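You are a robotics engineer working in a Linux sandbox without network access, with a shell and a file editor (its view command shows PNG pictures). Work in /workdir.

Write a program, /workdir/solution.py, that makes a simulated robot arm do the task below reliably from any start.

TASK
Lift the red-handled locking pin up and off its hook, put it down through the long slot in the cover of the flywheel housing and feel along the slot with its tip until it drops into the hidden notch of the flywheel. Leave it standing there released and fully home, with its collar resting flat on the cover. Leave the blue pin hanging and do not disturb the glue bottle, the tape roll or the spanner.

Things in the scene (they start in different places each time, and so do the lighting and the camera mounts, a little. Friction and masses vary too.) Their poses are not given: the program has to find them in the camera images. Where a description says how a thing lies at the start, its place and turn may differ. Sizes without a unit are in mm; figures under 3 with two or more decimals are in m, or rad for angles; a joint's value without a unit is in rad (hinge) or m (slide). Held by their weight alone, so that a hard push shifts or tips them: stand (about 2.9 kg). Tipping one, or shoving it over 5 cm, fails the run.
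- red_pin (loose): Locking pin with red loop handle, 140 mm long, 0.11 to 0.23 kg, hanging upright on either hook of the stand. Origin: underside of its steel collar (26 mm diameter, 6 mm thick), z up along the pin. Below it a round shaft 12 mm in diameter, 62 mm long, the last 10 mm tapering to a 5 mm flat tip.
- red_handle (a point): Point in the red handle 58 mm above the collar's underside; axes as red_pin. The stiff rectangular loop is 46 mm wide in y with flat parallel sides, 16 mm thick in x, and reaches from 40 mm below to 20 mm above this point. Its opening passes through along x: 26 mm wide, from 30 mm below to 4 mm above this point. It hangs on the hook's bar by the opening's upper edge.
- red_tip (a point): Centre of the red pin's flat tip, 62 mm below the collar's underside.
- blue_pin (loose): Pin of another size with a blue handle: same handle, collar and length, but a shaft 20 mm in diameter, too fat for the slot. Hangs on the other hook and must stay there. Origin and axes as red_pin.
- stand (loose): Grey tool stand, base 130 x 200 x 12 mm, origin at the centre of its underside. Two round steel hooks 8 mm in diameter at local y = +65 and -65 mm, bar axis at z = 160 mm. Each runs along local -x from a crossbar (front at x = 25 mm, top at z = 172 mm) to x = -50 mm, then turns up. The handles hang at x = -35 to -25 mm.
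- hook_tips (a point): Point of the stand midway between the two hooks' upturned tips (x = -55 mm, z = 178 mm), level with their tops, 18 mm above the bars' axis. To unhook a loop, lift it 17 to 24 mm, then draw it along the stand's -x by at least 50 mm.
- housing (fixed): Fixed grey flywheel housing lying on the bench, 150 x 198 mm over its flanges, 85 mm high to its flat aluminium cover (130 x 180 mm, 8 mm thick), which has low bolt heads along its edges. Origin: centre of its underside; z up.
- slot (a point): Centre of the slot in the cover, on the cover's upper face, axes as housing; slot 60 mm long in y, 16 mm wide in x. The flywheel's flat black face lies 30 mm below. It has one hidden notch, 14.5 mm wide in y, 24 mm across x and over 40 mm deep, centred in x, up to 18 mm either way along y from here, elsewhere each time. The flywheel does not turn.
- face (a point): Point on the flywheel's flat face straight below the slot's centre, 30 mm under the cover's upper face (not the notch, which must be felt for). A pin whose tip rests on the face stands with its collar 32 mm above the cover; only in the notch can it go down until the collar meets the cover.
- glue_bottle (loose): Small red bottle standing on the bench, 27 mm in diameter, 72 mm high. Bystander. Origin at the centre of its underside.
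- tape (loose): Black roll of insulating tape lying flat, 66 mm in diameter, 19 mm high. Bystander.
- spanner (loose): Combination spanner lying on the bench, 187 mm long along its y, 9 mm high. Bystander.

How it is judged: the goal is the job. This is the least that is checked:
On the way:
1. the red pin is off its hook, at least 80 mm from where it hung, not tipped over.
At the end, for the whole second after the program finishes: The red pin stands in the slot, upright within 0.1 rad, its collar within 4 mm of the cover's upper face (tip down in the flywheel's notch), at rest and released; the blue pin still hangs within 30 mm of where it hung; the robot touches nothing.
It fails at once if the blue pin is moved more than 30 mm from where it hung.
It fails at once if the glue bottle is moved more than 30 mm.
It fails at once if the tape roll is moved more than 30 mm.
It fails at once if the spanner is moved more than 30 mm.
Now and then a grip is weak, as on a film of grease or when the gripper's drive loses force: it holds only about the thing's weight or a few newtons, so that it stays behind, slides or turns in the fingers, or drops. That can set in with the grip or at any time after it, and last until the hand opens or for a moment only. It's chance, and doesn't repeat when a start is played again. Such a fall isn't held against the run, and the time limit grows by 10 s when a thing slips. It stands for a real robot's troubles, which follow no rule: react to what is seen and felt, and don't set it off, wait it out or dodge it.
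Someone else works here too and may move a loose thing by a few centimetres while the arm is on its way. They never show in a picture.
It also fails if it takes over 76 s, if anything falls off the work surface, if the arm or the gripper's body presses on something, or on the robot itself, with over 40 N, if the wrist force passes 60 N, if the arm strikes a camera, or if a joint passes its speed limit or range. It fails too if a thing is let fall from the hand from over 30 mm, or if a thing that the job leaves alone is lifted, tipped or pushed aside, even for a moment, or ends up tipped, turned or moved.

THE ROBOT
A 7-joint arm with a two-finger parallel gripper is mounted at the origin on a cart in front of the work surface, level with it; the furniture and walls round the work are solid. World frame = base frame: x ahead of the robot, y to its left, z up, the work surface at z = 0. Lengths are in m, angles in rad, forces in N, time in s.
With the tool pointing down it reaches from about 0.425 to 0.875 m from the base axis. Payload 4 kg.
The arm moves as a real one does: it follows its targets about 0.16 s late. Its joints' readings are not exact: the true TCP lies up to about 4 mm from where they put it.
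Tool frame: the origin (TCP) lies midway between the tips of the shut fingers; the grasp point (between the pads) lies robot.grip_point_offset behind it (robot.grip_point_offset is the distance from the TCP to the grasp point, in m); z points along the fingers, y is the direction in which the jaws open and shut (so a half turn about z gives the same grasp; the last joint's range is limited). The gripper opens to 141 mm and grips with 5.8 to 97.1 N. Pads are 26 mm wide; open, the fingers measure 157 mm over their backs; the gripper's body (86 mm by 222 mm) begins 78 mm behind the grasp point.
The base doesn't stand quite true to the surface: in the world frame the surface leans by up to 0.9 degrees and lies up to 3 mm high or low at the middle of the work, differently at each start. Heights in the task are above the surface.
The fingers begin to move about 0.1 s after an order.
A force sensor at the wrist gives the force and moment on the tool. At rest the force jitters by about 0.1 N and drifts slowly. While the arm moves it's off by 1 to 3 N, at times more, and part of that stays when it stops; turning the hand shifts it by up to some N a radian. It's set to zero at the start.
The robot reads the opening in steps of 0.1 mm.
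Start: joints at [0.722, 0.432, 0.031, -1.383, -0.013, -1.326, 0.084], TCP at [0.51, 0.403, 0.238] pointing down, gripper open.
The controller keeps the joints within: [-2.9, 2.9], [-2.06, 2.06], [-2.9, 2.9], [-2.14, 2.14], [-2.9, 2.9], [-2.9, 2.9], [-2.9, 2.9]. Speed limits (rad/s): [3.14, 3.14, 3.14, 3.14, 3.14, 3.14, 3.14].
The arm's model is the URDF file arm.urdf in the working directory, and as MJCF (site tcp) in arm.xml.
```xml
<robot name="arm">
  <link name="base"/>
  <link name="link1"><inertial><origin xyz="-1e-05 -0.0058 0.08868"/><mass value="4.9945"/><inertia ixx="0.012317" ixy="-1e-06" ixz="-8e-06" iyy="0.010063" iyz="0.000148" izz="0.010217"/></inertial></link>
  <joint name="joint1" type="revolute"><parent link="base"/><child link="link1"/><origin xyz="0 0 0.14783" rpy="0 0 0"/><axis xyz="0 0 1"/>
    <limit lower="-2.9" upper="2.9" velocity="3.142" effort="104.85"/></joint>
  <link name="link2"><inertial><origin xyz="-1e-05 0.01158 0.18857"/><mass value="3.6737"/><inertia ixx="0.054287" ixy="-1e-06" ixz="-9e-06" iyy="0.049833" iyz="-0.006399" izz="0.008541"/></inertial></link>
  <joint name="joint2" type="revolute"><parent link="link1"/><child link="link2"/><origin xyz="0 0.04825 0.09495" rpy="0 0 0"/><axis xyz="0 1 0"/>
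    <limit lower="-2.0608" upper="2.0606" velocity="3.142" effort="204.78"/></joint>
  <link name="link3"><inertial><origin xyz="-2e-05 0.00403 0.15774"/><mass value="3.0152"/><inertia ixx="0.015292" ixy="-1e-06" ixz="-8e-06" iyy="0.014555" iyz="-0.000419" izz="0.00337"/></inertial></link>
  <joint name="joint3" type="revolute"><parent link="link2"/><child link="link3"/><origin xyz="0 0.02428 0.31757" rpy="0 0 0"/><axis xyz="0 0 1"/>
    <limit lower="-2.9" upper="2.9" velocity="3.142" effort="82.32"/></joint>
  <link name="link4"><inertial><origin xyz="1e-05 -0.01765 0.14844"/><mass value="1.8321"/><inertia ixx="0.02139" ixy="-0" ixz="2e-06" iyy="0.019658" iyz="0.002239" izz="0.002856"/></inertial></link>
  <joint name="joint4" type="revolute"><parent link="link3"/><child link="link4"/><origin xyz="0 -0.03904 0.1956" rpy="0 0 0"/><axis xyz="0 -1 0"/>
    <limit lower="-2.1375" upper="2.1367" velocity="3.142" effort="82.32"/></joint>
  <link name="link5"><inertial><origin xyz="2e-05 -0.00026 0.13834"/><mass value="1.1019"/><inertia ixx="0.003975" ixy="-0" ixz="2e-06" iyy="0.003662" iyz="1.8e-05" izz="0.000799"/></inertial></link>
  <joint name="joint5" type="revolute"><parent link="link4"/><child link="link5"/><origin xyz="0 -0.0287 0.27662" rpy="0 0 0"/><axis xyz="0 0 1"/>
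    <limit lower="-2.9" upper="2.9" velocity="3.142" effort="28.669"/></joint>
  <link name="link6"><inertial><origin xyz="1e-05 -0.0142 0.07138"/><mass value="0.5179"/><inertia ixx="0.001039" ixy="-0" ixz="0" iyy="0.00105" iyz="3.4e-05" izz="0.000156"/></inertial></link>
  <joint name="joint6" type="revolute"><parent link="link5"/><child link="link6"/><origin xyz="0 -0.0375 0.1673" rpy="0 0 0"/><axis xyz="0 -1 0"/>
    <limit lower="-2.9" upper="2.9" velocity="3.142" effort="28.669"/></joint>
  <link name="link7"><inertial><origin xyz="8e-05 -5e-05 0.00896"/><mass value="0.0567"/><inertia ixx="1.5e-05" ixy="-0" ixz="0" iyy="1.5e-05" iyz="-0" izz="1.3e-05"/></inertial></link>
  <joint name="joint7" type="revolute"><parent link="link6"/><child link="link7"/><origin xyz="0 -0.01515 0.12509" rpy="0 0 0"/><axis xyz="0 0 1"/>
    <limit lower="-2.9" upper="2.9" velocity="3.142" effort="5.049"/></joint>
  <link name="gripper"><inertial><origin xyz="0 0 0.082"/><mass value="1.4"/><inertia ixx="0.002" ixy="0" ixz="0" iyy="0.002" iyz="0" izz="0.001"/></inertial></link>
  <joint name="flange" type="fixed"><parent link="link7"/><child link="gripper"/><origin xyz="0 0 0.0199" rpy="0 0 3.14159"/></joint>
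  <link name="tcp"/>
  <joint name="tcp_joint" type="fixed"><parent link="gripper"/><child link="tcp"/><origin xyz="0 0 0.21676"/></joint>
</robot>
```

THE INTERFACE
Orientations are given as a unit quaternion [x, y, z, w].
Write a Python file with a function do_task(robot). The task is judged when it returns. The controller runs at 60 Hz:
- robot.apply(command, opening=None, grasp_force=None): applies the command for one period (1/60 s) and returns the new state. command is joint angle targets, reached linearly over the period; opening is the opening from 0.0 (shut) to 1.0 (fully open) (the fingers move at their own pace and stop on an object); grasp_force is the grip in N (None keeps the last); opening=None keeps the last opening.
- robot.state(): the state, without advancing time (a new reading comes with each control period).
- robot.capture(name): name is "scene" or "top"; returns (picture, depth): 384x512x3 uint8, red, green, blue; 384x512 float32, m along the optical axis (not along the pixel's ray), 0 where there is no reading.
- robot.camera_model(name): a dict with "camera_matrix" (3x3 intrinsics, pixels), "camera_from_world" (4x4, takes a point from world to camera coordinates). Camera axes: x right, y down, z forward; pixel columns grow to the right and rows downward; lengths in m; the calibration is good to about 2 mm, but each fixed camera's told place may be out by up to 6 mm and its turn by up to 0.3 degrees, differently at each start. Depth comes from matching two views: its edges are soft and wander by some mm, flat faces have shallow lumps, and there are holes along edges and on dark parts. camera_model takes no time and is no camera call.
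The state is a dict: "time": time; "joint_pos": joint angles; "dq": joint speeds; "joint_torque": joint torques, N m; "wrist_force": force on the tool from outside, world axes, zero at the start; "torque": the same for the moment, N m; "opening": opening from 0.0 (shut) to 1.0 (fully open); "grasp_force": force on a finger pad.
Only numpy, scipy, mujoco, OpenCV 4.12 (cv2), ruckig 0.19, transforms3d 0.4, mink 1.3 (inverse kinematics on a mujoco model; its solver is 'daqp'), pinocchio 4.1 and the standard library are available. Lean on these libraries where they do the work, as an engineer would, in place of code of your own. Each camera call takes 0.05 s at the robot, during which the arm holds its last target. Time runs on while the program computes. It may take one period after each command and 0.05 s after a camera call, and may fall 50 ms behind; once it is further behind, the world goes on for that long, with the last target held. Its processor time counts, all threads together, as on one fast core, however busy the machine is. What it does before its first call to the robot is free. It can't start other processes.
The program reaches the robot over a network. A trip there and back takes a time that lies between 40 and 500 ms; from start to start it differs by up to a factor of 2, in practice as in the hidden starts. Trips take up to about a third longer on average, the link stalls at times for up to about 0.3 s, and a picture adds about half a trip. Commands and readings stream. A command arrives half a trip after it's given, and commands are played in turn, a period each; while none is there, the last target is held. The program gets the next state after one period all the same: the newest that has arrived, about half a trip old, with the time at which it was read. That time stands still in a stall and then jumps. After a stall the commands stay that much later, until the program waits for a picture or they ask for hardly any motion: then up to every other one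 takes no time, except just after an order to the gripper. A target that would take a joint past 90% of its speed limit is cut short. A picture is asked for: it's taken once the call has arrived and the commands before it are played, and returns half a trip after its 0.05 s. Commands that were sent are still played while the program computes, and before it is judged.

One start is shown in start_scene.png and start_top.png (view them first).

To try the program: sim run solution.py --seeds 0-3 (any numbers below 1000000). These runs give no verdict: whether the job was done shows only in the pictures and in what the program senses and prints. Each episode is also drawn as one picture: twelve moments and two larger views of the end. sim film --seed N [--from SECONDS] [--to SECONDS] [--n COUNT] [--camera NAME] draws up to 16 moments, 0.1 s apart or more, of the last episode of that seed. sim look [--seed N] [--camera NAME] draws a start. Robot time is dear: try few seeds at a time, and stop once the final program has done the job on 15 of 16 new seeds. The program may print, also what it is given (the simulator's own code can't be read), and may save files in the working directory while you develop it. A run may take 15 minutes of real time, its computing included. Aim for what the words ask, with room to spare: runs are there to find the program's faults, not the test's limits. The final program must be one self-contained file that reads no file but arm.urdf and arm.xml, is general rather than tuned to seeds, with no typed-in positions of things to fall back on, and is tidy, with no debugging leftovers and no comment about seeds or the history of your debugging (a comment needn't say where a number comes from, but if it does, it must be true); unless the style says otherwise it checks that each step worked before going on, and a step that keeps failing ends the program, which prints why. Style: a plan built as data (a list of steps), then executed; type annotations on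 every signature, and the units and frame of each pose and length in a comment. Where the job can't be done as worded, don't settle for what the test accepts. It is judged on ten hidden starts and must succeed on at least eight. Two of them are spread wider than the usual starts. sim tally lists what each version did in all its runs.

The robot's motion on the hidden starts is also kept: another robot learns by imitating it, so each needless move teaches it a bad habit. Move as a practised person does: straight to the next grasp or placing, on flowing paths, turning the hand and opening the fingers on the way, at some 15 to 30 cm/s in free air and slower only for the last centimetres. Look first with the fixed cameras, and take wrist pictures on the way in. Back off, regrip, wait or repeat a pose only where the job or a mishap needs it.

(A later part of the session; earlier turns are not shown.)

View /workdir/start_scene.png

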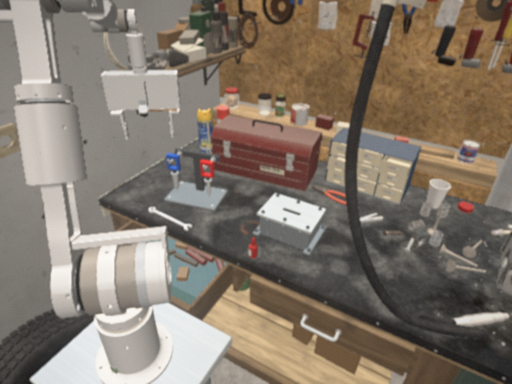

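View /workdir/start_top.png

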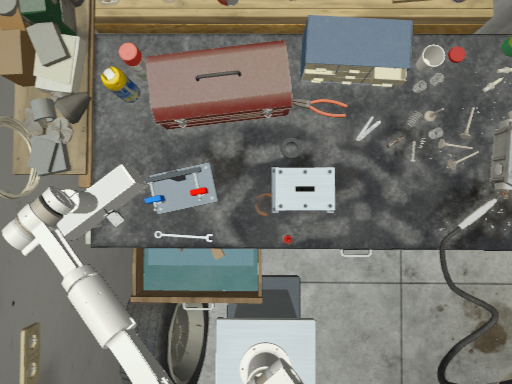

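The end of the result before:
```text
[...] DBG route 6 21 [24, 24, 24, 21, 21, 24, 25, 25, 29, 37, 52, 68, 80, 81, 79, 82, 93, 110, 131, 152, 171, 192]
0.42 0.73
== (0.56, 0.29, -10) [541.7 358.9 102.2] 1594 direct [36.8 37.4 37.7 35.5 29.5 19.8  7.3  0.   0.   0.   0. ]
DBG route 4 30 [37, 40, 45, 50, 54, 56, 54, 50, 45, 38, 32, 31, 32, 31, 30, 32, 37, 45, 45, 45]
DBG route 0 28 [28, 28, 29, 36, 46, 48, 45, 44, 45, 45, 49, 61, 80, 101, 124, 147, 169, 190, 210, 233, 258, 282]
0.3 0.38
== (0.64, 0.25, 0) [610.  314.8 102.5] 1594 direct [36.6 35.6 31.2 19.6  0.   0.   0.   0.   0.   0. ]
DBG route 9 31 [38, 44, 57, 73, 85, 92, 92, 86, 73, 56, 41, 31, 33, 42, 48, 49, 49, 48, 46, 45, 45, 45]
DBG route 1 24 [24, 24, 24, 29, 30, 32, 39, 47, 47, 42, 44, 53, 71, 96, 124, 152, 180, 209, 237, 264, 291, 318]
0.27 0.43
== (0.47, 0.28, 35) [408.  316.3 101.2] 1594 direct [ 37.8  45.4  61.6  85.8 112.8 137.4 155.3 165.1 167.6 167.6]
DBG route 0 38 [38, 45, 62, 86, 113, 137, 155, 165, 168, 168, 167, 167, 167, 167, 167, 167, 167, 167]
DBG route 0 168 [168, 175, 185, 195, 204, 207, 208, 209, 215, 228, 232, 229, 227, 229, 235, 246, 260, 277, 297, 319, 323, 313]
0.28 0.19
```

```bash
cd /workdir; sim run dev.py --seeds 7-7 | cut -c1-170; sim run dev.py --seeds 16-26 | grep -v drawn | cut -c1-150
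```

```text
seed 7: ran (14.77 s, 0.26 s of it while the program computed)
  peaks (forces smoothed over 0.04 s; joint_speed as a share of its limit): {'wrist_N': 23.86, 'joint_speed': 0.24}
  printed:
    DBG hang [-33.   64.  102.7] 0.03
    DBG route 8 28 [33, 38, 46, 54, 57, 53, 47, 41, 31, 28, 34, 44, 50, 51, 51, 51, 49, 45, 42, 41, 41]
    DBG stand 84 [-1.4 -0.4 -0. ]
    DBG hang [-30.5  66.3 102.8] 0.14
    DBG grasp 3.33 0.0459 50.0 [-0.2 -0.4  0.9]
    DBG held 4.07 [-0.5  0.5 -1.1] lean -0.02 misfit 0.03 -> 0.03 64 50
    DBG route 1 26 [26, 29, 29, 32, 32, 37, 47, 55, 54, 52, 55, 67, 87, 114, 142, 171, 199, 227, 255, 284, 312, 318]
    DBG held 7.78 [-1.2  1.3  2.3] lean -0.08 misfit 0.04 -> 0.03 154 50
    DBG lower 9.93 True [  0.7  17.6 -33.3] [0.6 0.1 4.6]
    DBG feel 10.77 [  0.7  17.2 -33.4] False [  2.1  12.5 -42.4] [-0.3 -0.2  0.2]
    DBG seat 11.71 True [  2.2  12.4 -61.1] [-0.3  0.5 10.5]
    DBG home [ 0.2  0.9 -1.9] 0.04 159
    The pin is home in the notch and released.
    data/r_921754.pkl
seed 7 drawn, picture: /workdir/pics/film_32_7.png
1 run
seed 16: ran (16.4 s, 0.13 s of it while the program computed)
  peaks (forces smoothed over 0.04 s; joint_speed as a share of its limit): {'wrist_N': 10.28, 'joint_speed': 0.16}
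  printed:
    DBG hang [-29.8 -65.  102.7] 0.02
    DBG route 0 42 [42, 46, 54, 65, 76, 84, 91, 105, 124, 146, 170, 195, 221, 248, 276, 304, 314, 308, 306, 306, 306, 306]
    DBG stand 88 [-0.4 -1.   0. ]
    DBG hang [-28.8 -64.8 102.7] 0.02
    DBG grasp 3.97 0.0459 50.0 [ 0.2 -0.3  0.6]
    DBG held 4.72 [-0.1 -0.8 -2.5] lean 0.01 misfit 0.08 -> 0.06 104 50
    DBG route 0 173 [306, 306, 306, 307, 307, 307, 307, 307, 305, 298, 289, 279, 267, 255, 242, 229, 216, 203, 191, 182, 176, 173]
    DBG held 7.46 [-0.3  1.1 -1. ] lean -0.02 misfit 0.04 -> 0.03 151 50
    DBG lower 9.72 True [  0.5  17.5 -30.4] [-0.1  0.5  5.1]
    DBG feel 12.96 [  0.6 -12.9 -30.5] False [  1.6 -17.6 -42. ] [0.1 0.3 0. ]
    DBG seat 13.75 True [  1.4 -17.1 -61.5] [0.4 0.5 6.2]
    DBG home [-0.5  1.9 -1.9] 0.03 164
    The pin is home in the notch and released.
    data/r_995475.pkl
seed 17: ran (16.89 s, 0.17 s of it while the program computed)
  peaks (forces smoothed over 0.04 s; joint_speed as a share of its limit): {'wrist_N': 11.84, 'joint_speed': 0.18}
  printed:
    DBG hang [-29.7 -65.5 102.7] 0.03
    DBG route 1 36 [36, 39, 46, 52, 53, 47, 46, 62, 87, 108, 119, 122, 122, 123, 124, 124, 124, 124, 125, 127, 130, 134]
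    DBG stand 95 [-0.3 -0.8  0. ]
    DBG hang [-28.8 -64.4 102.9] 0.02
    DBG grasp 3.54 0.0459 49.9 [ 0.4 -0.6  0.3]
    DBG held 4.28 [ 0.4 -0.8 -3.3] lean -0.01 misfit 0.06 -> 0.04 68 50
    DBG route 0 122 [129, 128, 126, 125, 124, 123, 122, 123, 131, 147, 172, 200, 228, 256, 284, 312, 313, 301, 289, 276, 262, 248]
    Step 'carry': the hand met something on its way; going on with 'free'.
    DBG t 6.875
    DBG held 7.17 [ 2.4 -2.4 -0.4] lean 0.00 misfit 0.04 -> 0.01 148 50
    DBG route 0 222 [320, 318, 312, 301, 289, 276, 261, 247, 234, 226, 222, 222, 222, 222]
    DBG held 8.82 [-0.7  1.9  1.1] lean -0.03 misfit 0.05 -> 0.03 161 50
    DBG lower 10.94 True [  0.5  17.6 -32.7] [0.1 0.4 7.1]
    DBG feel 13.33 [  0.4  -1.6 -33. ] False [  1.9  -6.7 -42.2] [ 0.  -0.1  0.3]
    DBG seat 14.12 True [  1.5  -6.5 -61.7] [-0.   0.3  6.4]
    DBG home [ 0.2  1.6 -2.2] 0.03 185
    The pin is home in the notch and released.
    data/r_202758.pkl
seed 18: ran (14.88 s, 0.14 s of it while the program computed)
  peaks (forces smoothed over 0.04 s; joint_speed as a share of its limit): {'wrist_N': 14.21, 'joint_speed': 0.19}
  printed:
    DBG hang [-28.6  64.3 102.3] 0.02
    DBG route 0 33 [33, 38, 47, 58, 67, 71, 80, 95, 115, 136, 152, 160, 161, 161, 161, 161, 162, 165, 168, 170, 170]
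    DBG stand 88 [-0.3 -0.5  0. ]
    DBG hang [-27.6  64.5 102.2] 0.02
    DBG grasp 3.42 0.0459 50.0 [-0.   0.3  0.1]
    DBG held 4.28 [ 1.5 -1.1 -1.2] lean -0.06 misfit 0.10 -> 0.08 61 50
    DBG route 0 164 [164, 166, 170, 175, 181, 184, 183, 183, 188, 202, 223, 246, 269, 293, 317, 321, 312, 302, 292, 281, 271, 263]
    DBG held 7.19 [-0.2  0.   0.1] lean -0.02 misfit 0.03 -> 0.03 85 50
    DBG lower 9.17 True [  0.1  18.1 -30.9] [0.2 0.3 4.8]
    DBG feel 11.33 [  0.8   5.2 -31.5] False [  0.1   0.9 -42.1] [ 0.3 -0.1  0.2]
    DBG seat 12.09 True [  0.1   0.8 -61.4] [0.1 0.5 8.1]
    DBG home [ 0.1  3.  -2.5] 0.04 104
    The pin is home in the notch and released.
    data/r_550781.pkl
seed 19: ran (15.82 s, 0.2 s of it while the program computed)
  peaks (forces smoothed over 0.04 s; joint_speed as a share of its limit): {'wrist_N': 11.14, 'joint_speed': 0.21}
  printed:
    DBG hang [-30.6  64.6 102.8] 0.03
    DBG route 0 40 [40, 46, 60, 80, 100, 118, 130, 135, 137, 137, 137, 137, 137, 139, 142, 144, 145]
    DBG stand 88 [-0.9  0.2 -0. ]
    DBG hang [-27.8  64.3 102.7] 0.02
    DBG grasp 2.90 0.0459 50.0 [-0.5  1.4  0.8]
    DBG held 3.72 [ -0.9   0.3 -12.3] lean -0.05 misfit 0.18 -> 0.02 111 50
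    Step 'lift': the pin stayed behind on its hook; going on with 'grasp'.
    DBG t 4.2833
    DBG grasp 5.21 0.0464 49.3 [ 0.1 -0.2  1.2]
    DBG held 5.90 [ 0.1 -0.5 -0.4] lean -0.03 misfit 0.04 -> 0.03 97 49
    DBG route 0 139 [139, 147, 161, 176, 189, 194, 194, 194, 193, 191, 191, 194, 203, 216, 232, 251, 272, 296, 322, 316, 305, 295]
    DBG held 8.85 [-0.8  0.2  2.4] lean -0.04 misfit 0.03 -> 0.02 116 49
    DBG lower 10.92 True [  0.3  17.7 -32.8] [-0.3  0.4  4.9]
    DBG feel 12.42 [  0.8  16.  -33.4] False [  0.1  11.4 -42.7] [-0.2  0.3  0.1]
    DBG seat 13.13 True [  0.1  11.4 -60.9] [-0.2  0.3  6.9]
    DBG home [ 0.1 -1.4 -2. ] 0.03 142
    The pin is home in the notch and released.
    data/r_682669.pkl
seed 20: ran (16.65 s, 0.12 s of it while the program computed)
  peaks (forces smoothed over 0.04 s; joint_speed as a share of its limit): {'wrist_N': 11.06, 'joint_speed': 0.38}
  printed:
    DBG hang [-33.1  66.9 102.5] 0.03
    DBG route 4 38 [38, 44, 55, 68, 78, 81, 80, 76, 69, 65, 64, 64, 62, 58, 54, 53, 54, 54, 54]
    DBG stand 58 [-2.  -3.2  0. ]
    DBG stand 136 [-0.9  0.2  0. ]
    DBG hang [-32.1  68.1 102.6] 0.08
    DBG grasp 3.28 0.0459 50.0 [-0.1  1.2  0.3]
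    DBG held 4.11 [ 1.7 -2.7 -1.4] lean -0.08 misfit 0.10 -> 0.06 53 50
    DBG route 0 36 [36, 41, 51, 64, 75, 77, 75, 75, 75, 78, 88, 103, 121, 142, 163, 186, 208, 230, 253, 278, 304, 313]
    DBG held 7.98 [ 0.8 -3.4  3.1] lean -0.03 misfit 0.05 -> 0.02 170 50
    DBG lower 9.96 True [  0.1  18.1 -30.5] [-0.4  0.3  5.4]
    DBG feel 13.27 [  0.6  -8.6 -30.8] False [  0.2 -13.4 -43.6] [-0.3 -0.2 -0. ]
    DBG seat 13.99 True [  0.1 -13.  -61.3] [-0.1  0.5  6.9]
    DBG home [ 0.  -2.4  1.5] 0.02 149
    The pin is home in the notch and released.
    data/r_038482.pkl
seed 21: ran (13.97 s, 0.29 s of it while the program computed)
  peaks (forces smoothed over 0.04 s; joint_speed as a share of its limit): {'wrist_N': 9.64, 'joint_speed': 0.28}
  printed:
    DBG hang [-28.1 -62.9 102.6] 0.03
    DBG route 0 53 [53, 58, 65, 70, 68, 59, 60, 81, 109, 132, 150, 161, 164, 165, 165, 165, 165, 167, 170, 172, 173, 173]
    DBG stand 88 [-0.4 -1.   0. ]
    DBG hang [-28.7 -62.3 102.9] 0.03
    DBG grasp 3.12 0.0459 50.0 [-1.7  2.5  0.4]
    DBG held 3.79 [ 0.4 -0.4 -2.5] lean -0.05 misfit 0.08 -> 0.06 30 50
    DBG route 0 150 [167, 164, 160, 156, 154, 152, 150, 150, 156, 170, 190, 212, 231, 247, 265, 285, 306, 321, 312, 303, 294, 285]
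    Step 'carry': the hand met something on its way; going on with 'free'.
    DBG t 5.1667
    DBG held 5.29 [-0.5  0.2  5. ] lean -0.01 misfit 0.07 -> 0.01 38 50
    DBG route 0 147 [149, 148, 147, 147, 147, 150, 159, 176, 198, 222, 247, 272, 298, 320, 311, 302, 292, 282, 272, 263, 258, 256]
    DBG held 8.05 [-0.3 -1.5  1.6] lean 0.00 misfit 0.03 -> 0.03 117 50
    DBG lower 10.43 False [  0.   17.9 -42.5] [0.1 0.  0.6]
    DBG seat 11.32 True [  0.5  17.8 -62.5] [-0.8  0.3  6.3]
    DBG home [ 0.2 -0.  -1.7] 0.03 139
    The pin is home in the notch and released.
    data/r_713734.pkl
seed 22: ran (14.75 s, 0.17 s of it while the program computed)
  peaks (forces smoothed over 0.04 s; joint_speed as a share of its limit): {'wrist_N': 9.59, 'joint_speed': 0.25}
  printed:
    DBG hang [-29.1 -65.1 102.4] 0.02
    DBG route 0 35 [35, 37, 42, 47, 49, 47, 49, 65, 90, 118, 147, 173, 199, 223, 240, 248, 249, 249, 249, 249, 249, 250]
    DBG stand 96 [-0.6 -1.  -0. ]
    DBG hang [-28.1 -64.8 102.4] 0.02
    DBG grasp 3.60 0.0459 50.0 [-0.4  3.4  0.1]
    DBG held 4.31 [-0.  -2.3 -1.6] lean 0.01 misfit 0.11 -> 0.08 49 50
    DBG route 0 238 [250, 248, 244, 241, 239, 238, 238, 238, 244, 258, 278, 301, 317, 309, 299, 287, 276, 264, 254, 247, 244, 243]
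    Step 'carry': the hand met something on its way; going on with 'free'.
    DBG t 6.0583
    DBG held 6.54 [ 1.4 -1.2  1.8] lean -0.01 misfit 0.05 -> 0.02 75 50
    DBG route 0 235 [235, 235, 235, 235, 238, 248, 267, 294, 318, 309, 298, 287, 276, 264, 253, 247, 244, 244, 244]
    DBG held 8.82 [-0.4 -1.6  1.7] lean 0.00 misfit 0.05 -> 0.04 89 50
    DBG lower 11.22 False [  0.9  18.1 -42.5] [ 1.   0.3 -0.1]
    DBG seat 12.15 True [  0.9  17.6 -63.3] [0.  0.3 7.4]
    DBG home [-0.   0.2 -0.7] 0.08 80
    The pin is home in the notch and released.
    data/r_867584.pkl
seed 23: ran (14.23 s, 0.3 s of it while the program computed)
  peaks (forces smoothed over 0.04 s; joint_speed as a share of its limit): {'wrist_N': 10.5, 'joint_speed': 0.37}
  printed:
    DBG hang [-31.6  65.5 102.1] 0.02
    DBG route 7 35 [40, 43, 49, 55, 56, 52, 46, 40, 35, 35, 42, 49, 51, 51, 49, 47, 46, 46, 46, 46]
    DBG stand 95 [-0.2 -0.1 -0. ]
    DBG hang [-29.7  67.4 102.3] 1.0
    DBG grasp 3.15 0.0459 50.0 [-0.1  0.4  1. ]
    DBG held 3.88 [ 1.2 -1.3 -0.7] lean -0.08 misfit 0.08 -> 0.06 36 50
    DBG route 0 25 [25, 25, 26, 31, 39, 40, 37, 37, 38, 41, 53, 73, 95, 119, 143, 167, 191, 214, 238, 264, 292, 314]
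    DBG held 7.81 [-0.9  1.5  1.3] lean -0.00 misfit 0.03 -> 0.02 109 50
    DBG lower 10.29 False [  4.6  16.  -42.4] [ 0.6 -2.5  2. ]
    DBG held 10.47 [ 1.1 -0.3  3.8] lean 0.03 misfit 0.07 -> 0.03 107 50
    DBG seat 11.51 True [  4.7  15.2 -65.1] [-0.1 -1.5  6.8]
    DBG home [ 0.2 -0.8  0.3] 0.03 140
    The pin is home in the notch and released.
    data/r_831014.pkl
seed 24: ran (14.37 s, 0.17 s of it while the program computed)
  peaks (forces smoothed over 0.04 s; joint_speed as a share of its limit): {'wrist_N': 13.22, 'joint_speed': 0.2}
  printed:
    DBG hang [-31.6  63.8 102.7] 0.03
    DBG route 0 40 [40, 45, 58, 74, 92, 107, 120, 133, 150, 166, 178, 184, 184, 184, 184, 184, 185, 187, 189, 190, 191]
    DBG stand 86 [-0.8 -0.6  0. ]
    DBG hang [-31.1  63.8 102.7] 0.02
    DBG grasp 3.25 0.0459 50.0 [0.6 0.3 0.4]
    DBG held 4.01 [-1.  -1.  -1.4] lean -0.01 misfit 0.06 -> 0.05 112 50
    DBG route 0 186 [186, 193, 204, 217, 228, 232, 232, 233, 237, 246, 261, 280, 300, 320, 331, 321, 309, 295, 280, 267, 259, 256]
    DBG held 6.76 [0.8 2.8 0.9] lean -0.03 misfit 0.05 -> 0.03 199 50
    DBG lower 8.83 True [ -0.1  17.7 -31.9] [0.4 0.  5.7]
    DBG feel 10.84 [ -1.4   5.3 -32.2] False [  0.7   0.4 -42.3] [ 0.4 -0.   0.3]
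    DBG seat 11.62 True [  0.1   0.7 -61.7] [0.  0.2 7.1]
    DBG home [ 0.5  2.3 -3.2] 0.04 168
    The pin is home in the notch and released.
    data/r_094329.pkl
seed 25: ran (16.44 s, 0.15 s of it while the program computed)
  peaks (forces smoothed over 0.04 s; joint_speed as a share of its limit): {'wrist_N': 10.47, 'joint_speed': 0.19}
  printed:
    DBG hang [-27.8 -63.8 102.6] 0.02
    DBG route 0 38 [38, 43, 54, 69, 83, 95, 103, 115, 131, 150, 173, 197, 222, 249, 276, 304, 314, 309, 307, 307, 307, 307]
    DBG stand 91 [-0.   0.1  0. ]
    DBG hang [-26.9 -62.6 102.6] 0.02
    DBG grasp 3.71 0.0459 50.0 [-0.2  2.8  0.1]
    DBG held 4.36 [-0.4 -0.6 -2.2] lean 0.02 misfit 0.07 -> 0.05 107 50
    DBG route 0 131 [307, 307, 308, 309, 310, 311, 311, 311, 310, 304, 292, 277, 266, 257, 242, 227, 212, 198, 185, 172, 160, 149]
    DBG held 7.58 [-0.7  2.1  0.1] lean -0.05 misfit 0.03 -> 0.02 199 50
    DBG lower 9.78 True [  0.4  17.7 -31.2] [0.4 0.5 5.2]
    DBG feel 13.03 [  0.3  -9.  -31.5] False [  0.3 -15.1 -42. ] [ 0.5 -0.1 -0. ]
    DBG seat 13.79 True [  1.1 -13.6 -61.4] [0.2 0.4 6.5]
    DBG home [ 0.   2.4 -0.4] 0.02 198
    The pin is home in the notch and released.
    data/r_901857.pkl
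seed 26: ran (16.31 s, 0.2 s of it while the program computed)
  peaks (forces smoothed over 0.04 s; joint_speed as a share of its limit): {'wrist_N': 12.2, 'joint_speed': 0.2}
  printed:
    DBG hang [-27.9 -65.3 102.6] 0.03
    DBG route 0 38 [38, 43, 54, 68, 80, 89, 96, 108, 125, 146, 165, 176, 180, 181, 181, 181, 181, 183, 185, 187, 188, 188]
    DBG stand 92 [-0.5 -0.9 -0. ]
    DBG hang [-25.6 -64.5 102.4] 0.03
    DBG grasp 3.25 0.0459 50.0 [ 0.9  3.9 -0.6]
    DBG held 3.98 [ 0.8 -0.1 -2.9] lean -0.00 misfit 0.05 -> 0.04 109 50
    DBG route 0 184 [184, 187, 193, 201, 209, 213, 212, 212, 217, 228, 246, 264, 282, 297, 314, 318, 308, 297, 287, 276, 267, 260]
    Step 'carry': the hand met something on its way; going on with 'free'.
    DBG t 6.8667
    DBG held 7.04 [ 1.6 -2.5  0.4] lean 0.01 misfit 0.03 -> 0.01 185 50
    DBG route 0 256 [292, 289, 283, 274, 265, 259, 256, 256, 256, 256]
    DBG held 8.28 [-0.9  3.9  1.9] lean -0.05 misfit 0.05 -> 0.02 215 50
    DBG lower 10.29 True [  0.8  19.1 -31.3] [-0.1  0.3  5.6]
    DBG feel 12.81 [  0.7   2.9 -31.7] False [  1.1  -2.6 -42.3] [0.  0.2 0.3]
    DBG seat 13.57 True [  1.5  -2.  -61.3] [-0.   0.1  6.2]
    DBG home [ 0.5  3.1 -1.2] 0.03 166
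    The pin is home in the notch and released.
    data/r_337326.pkl
11 run
```

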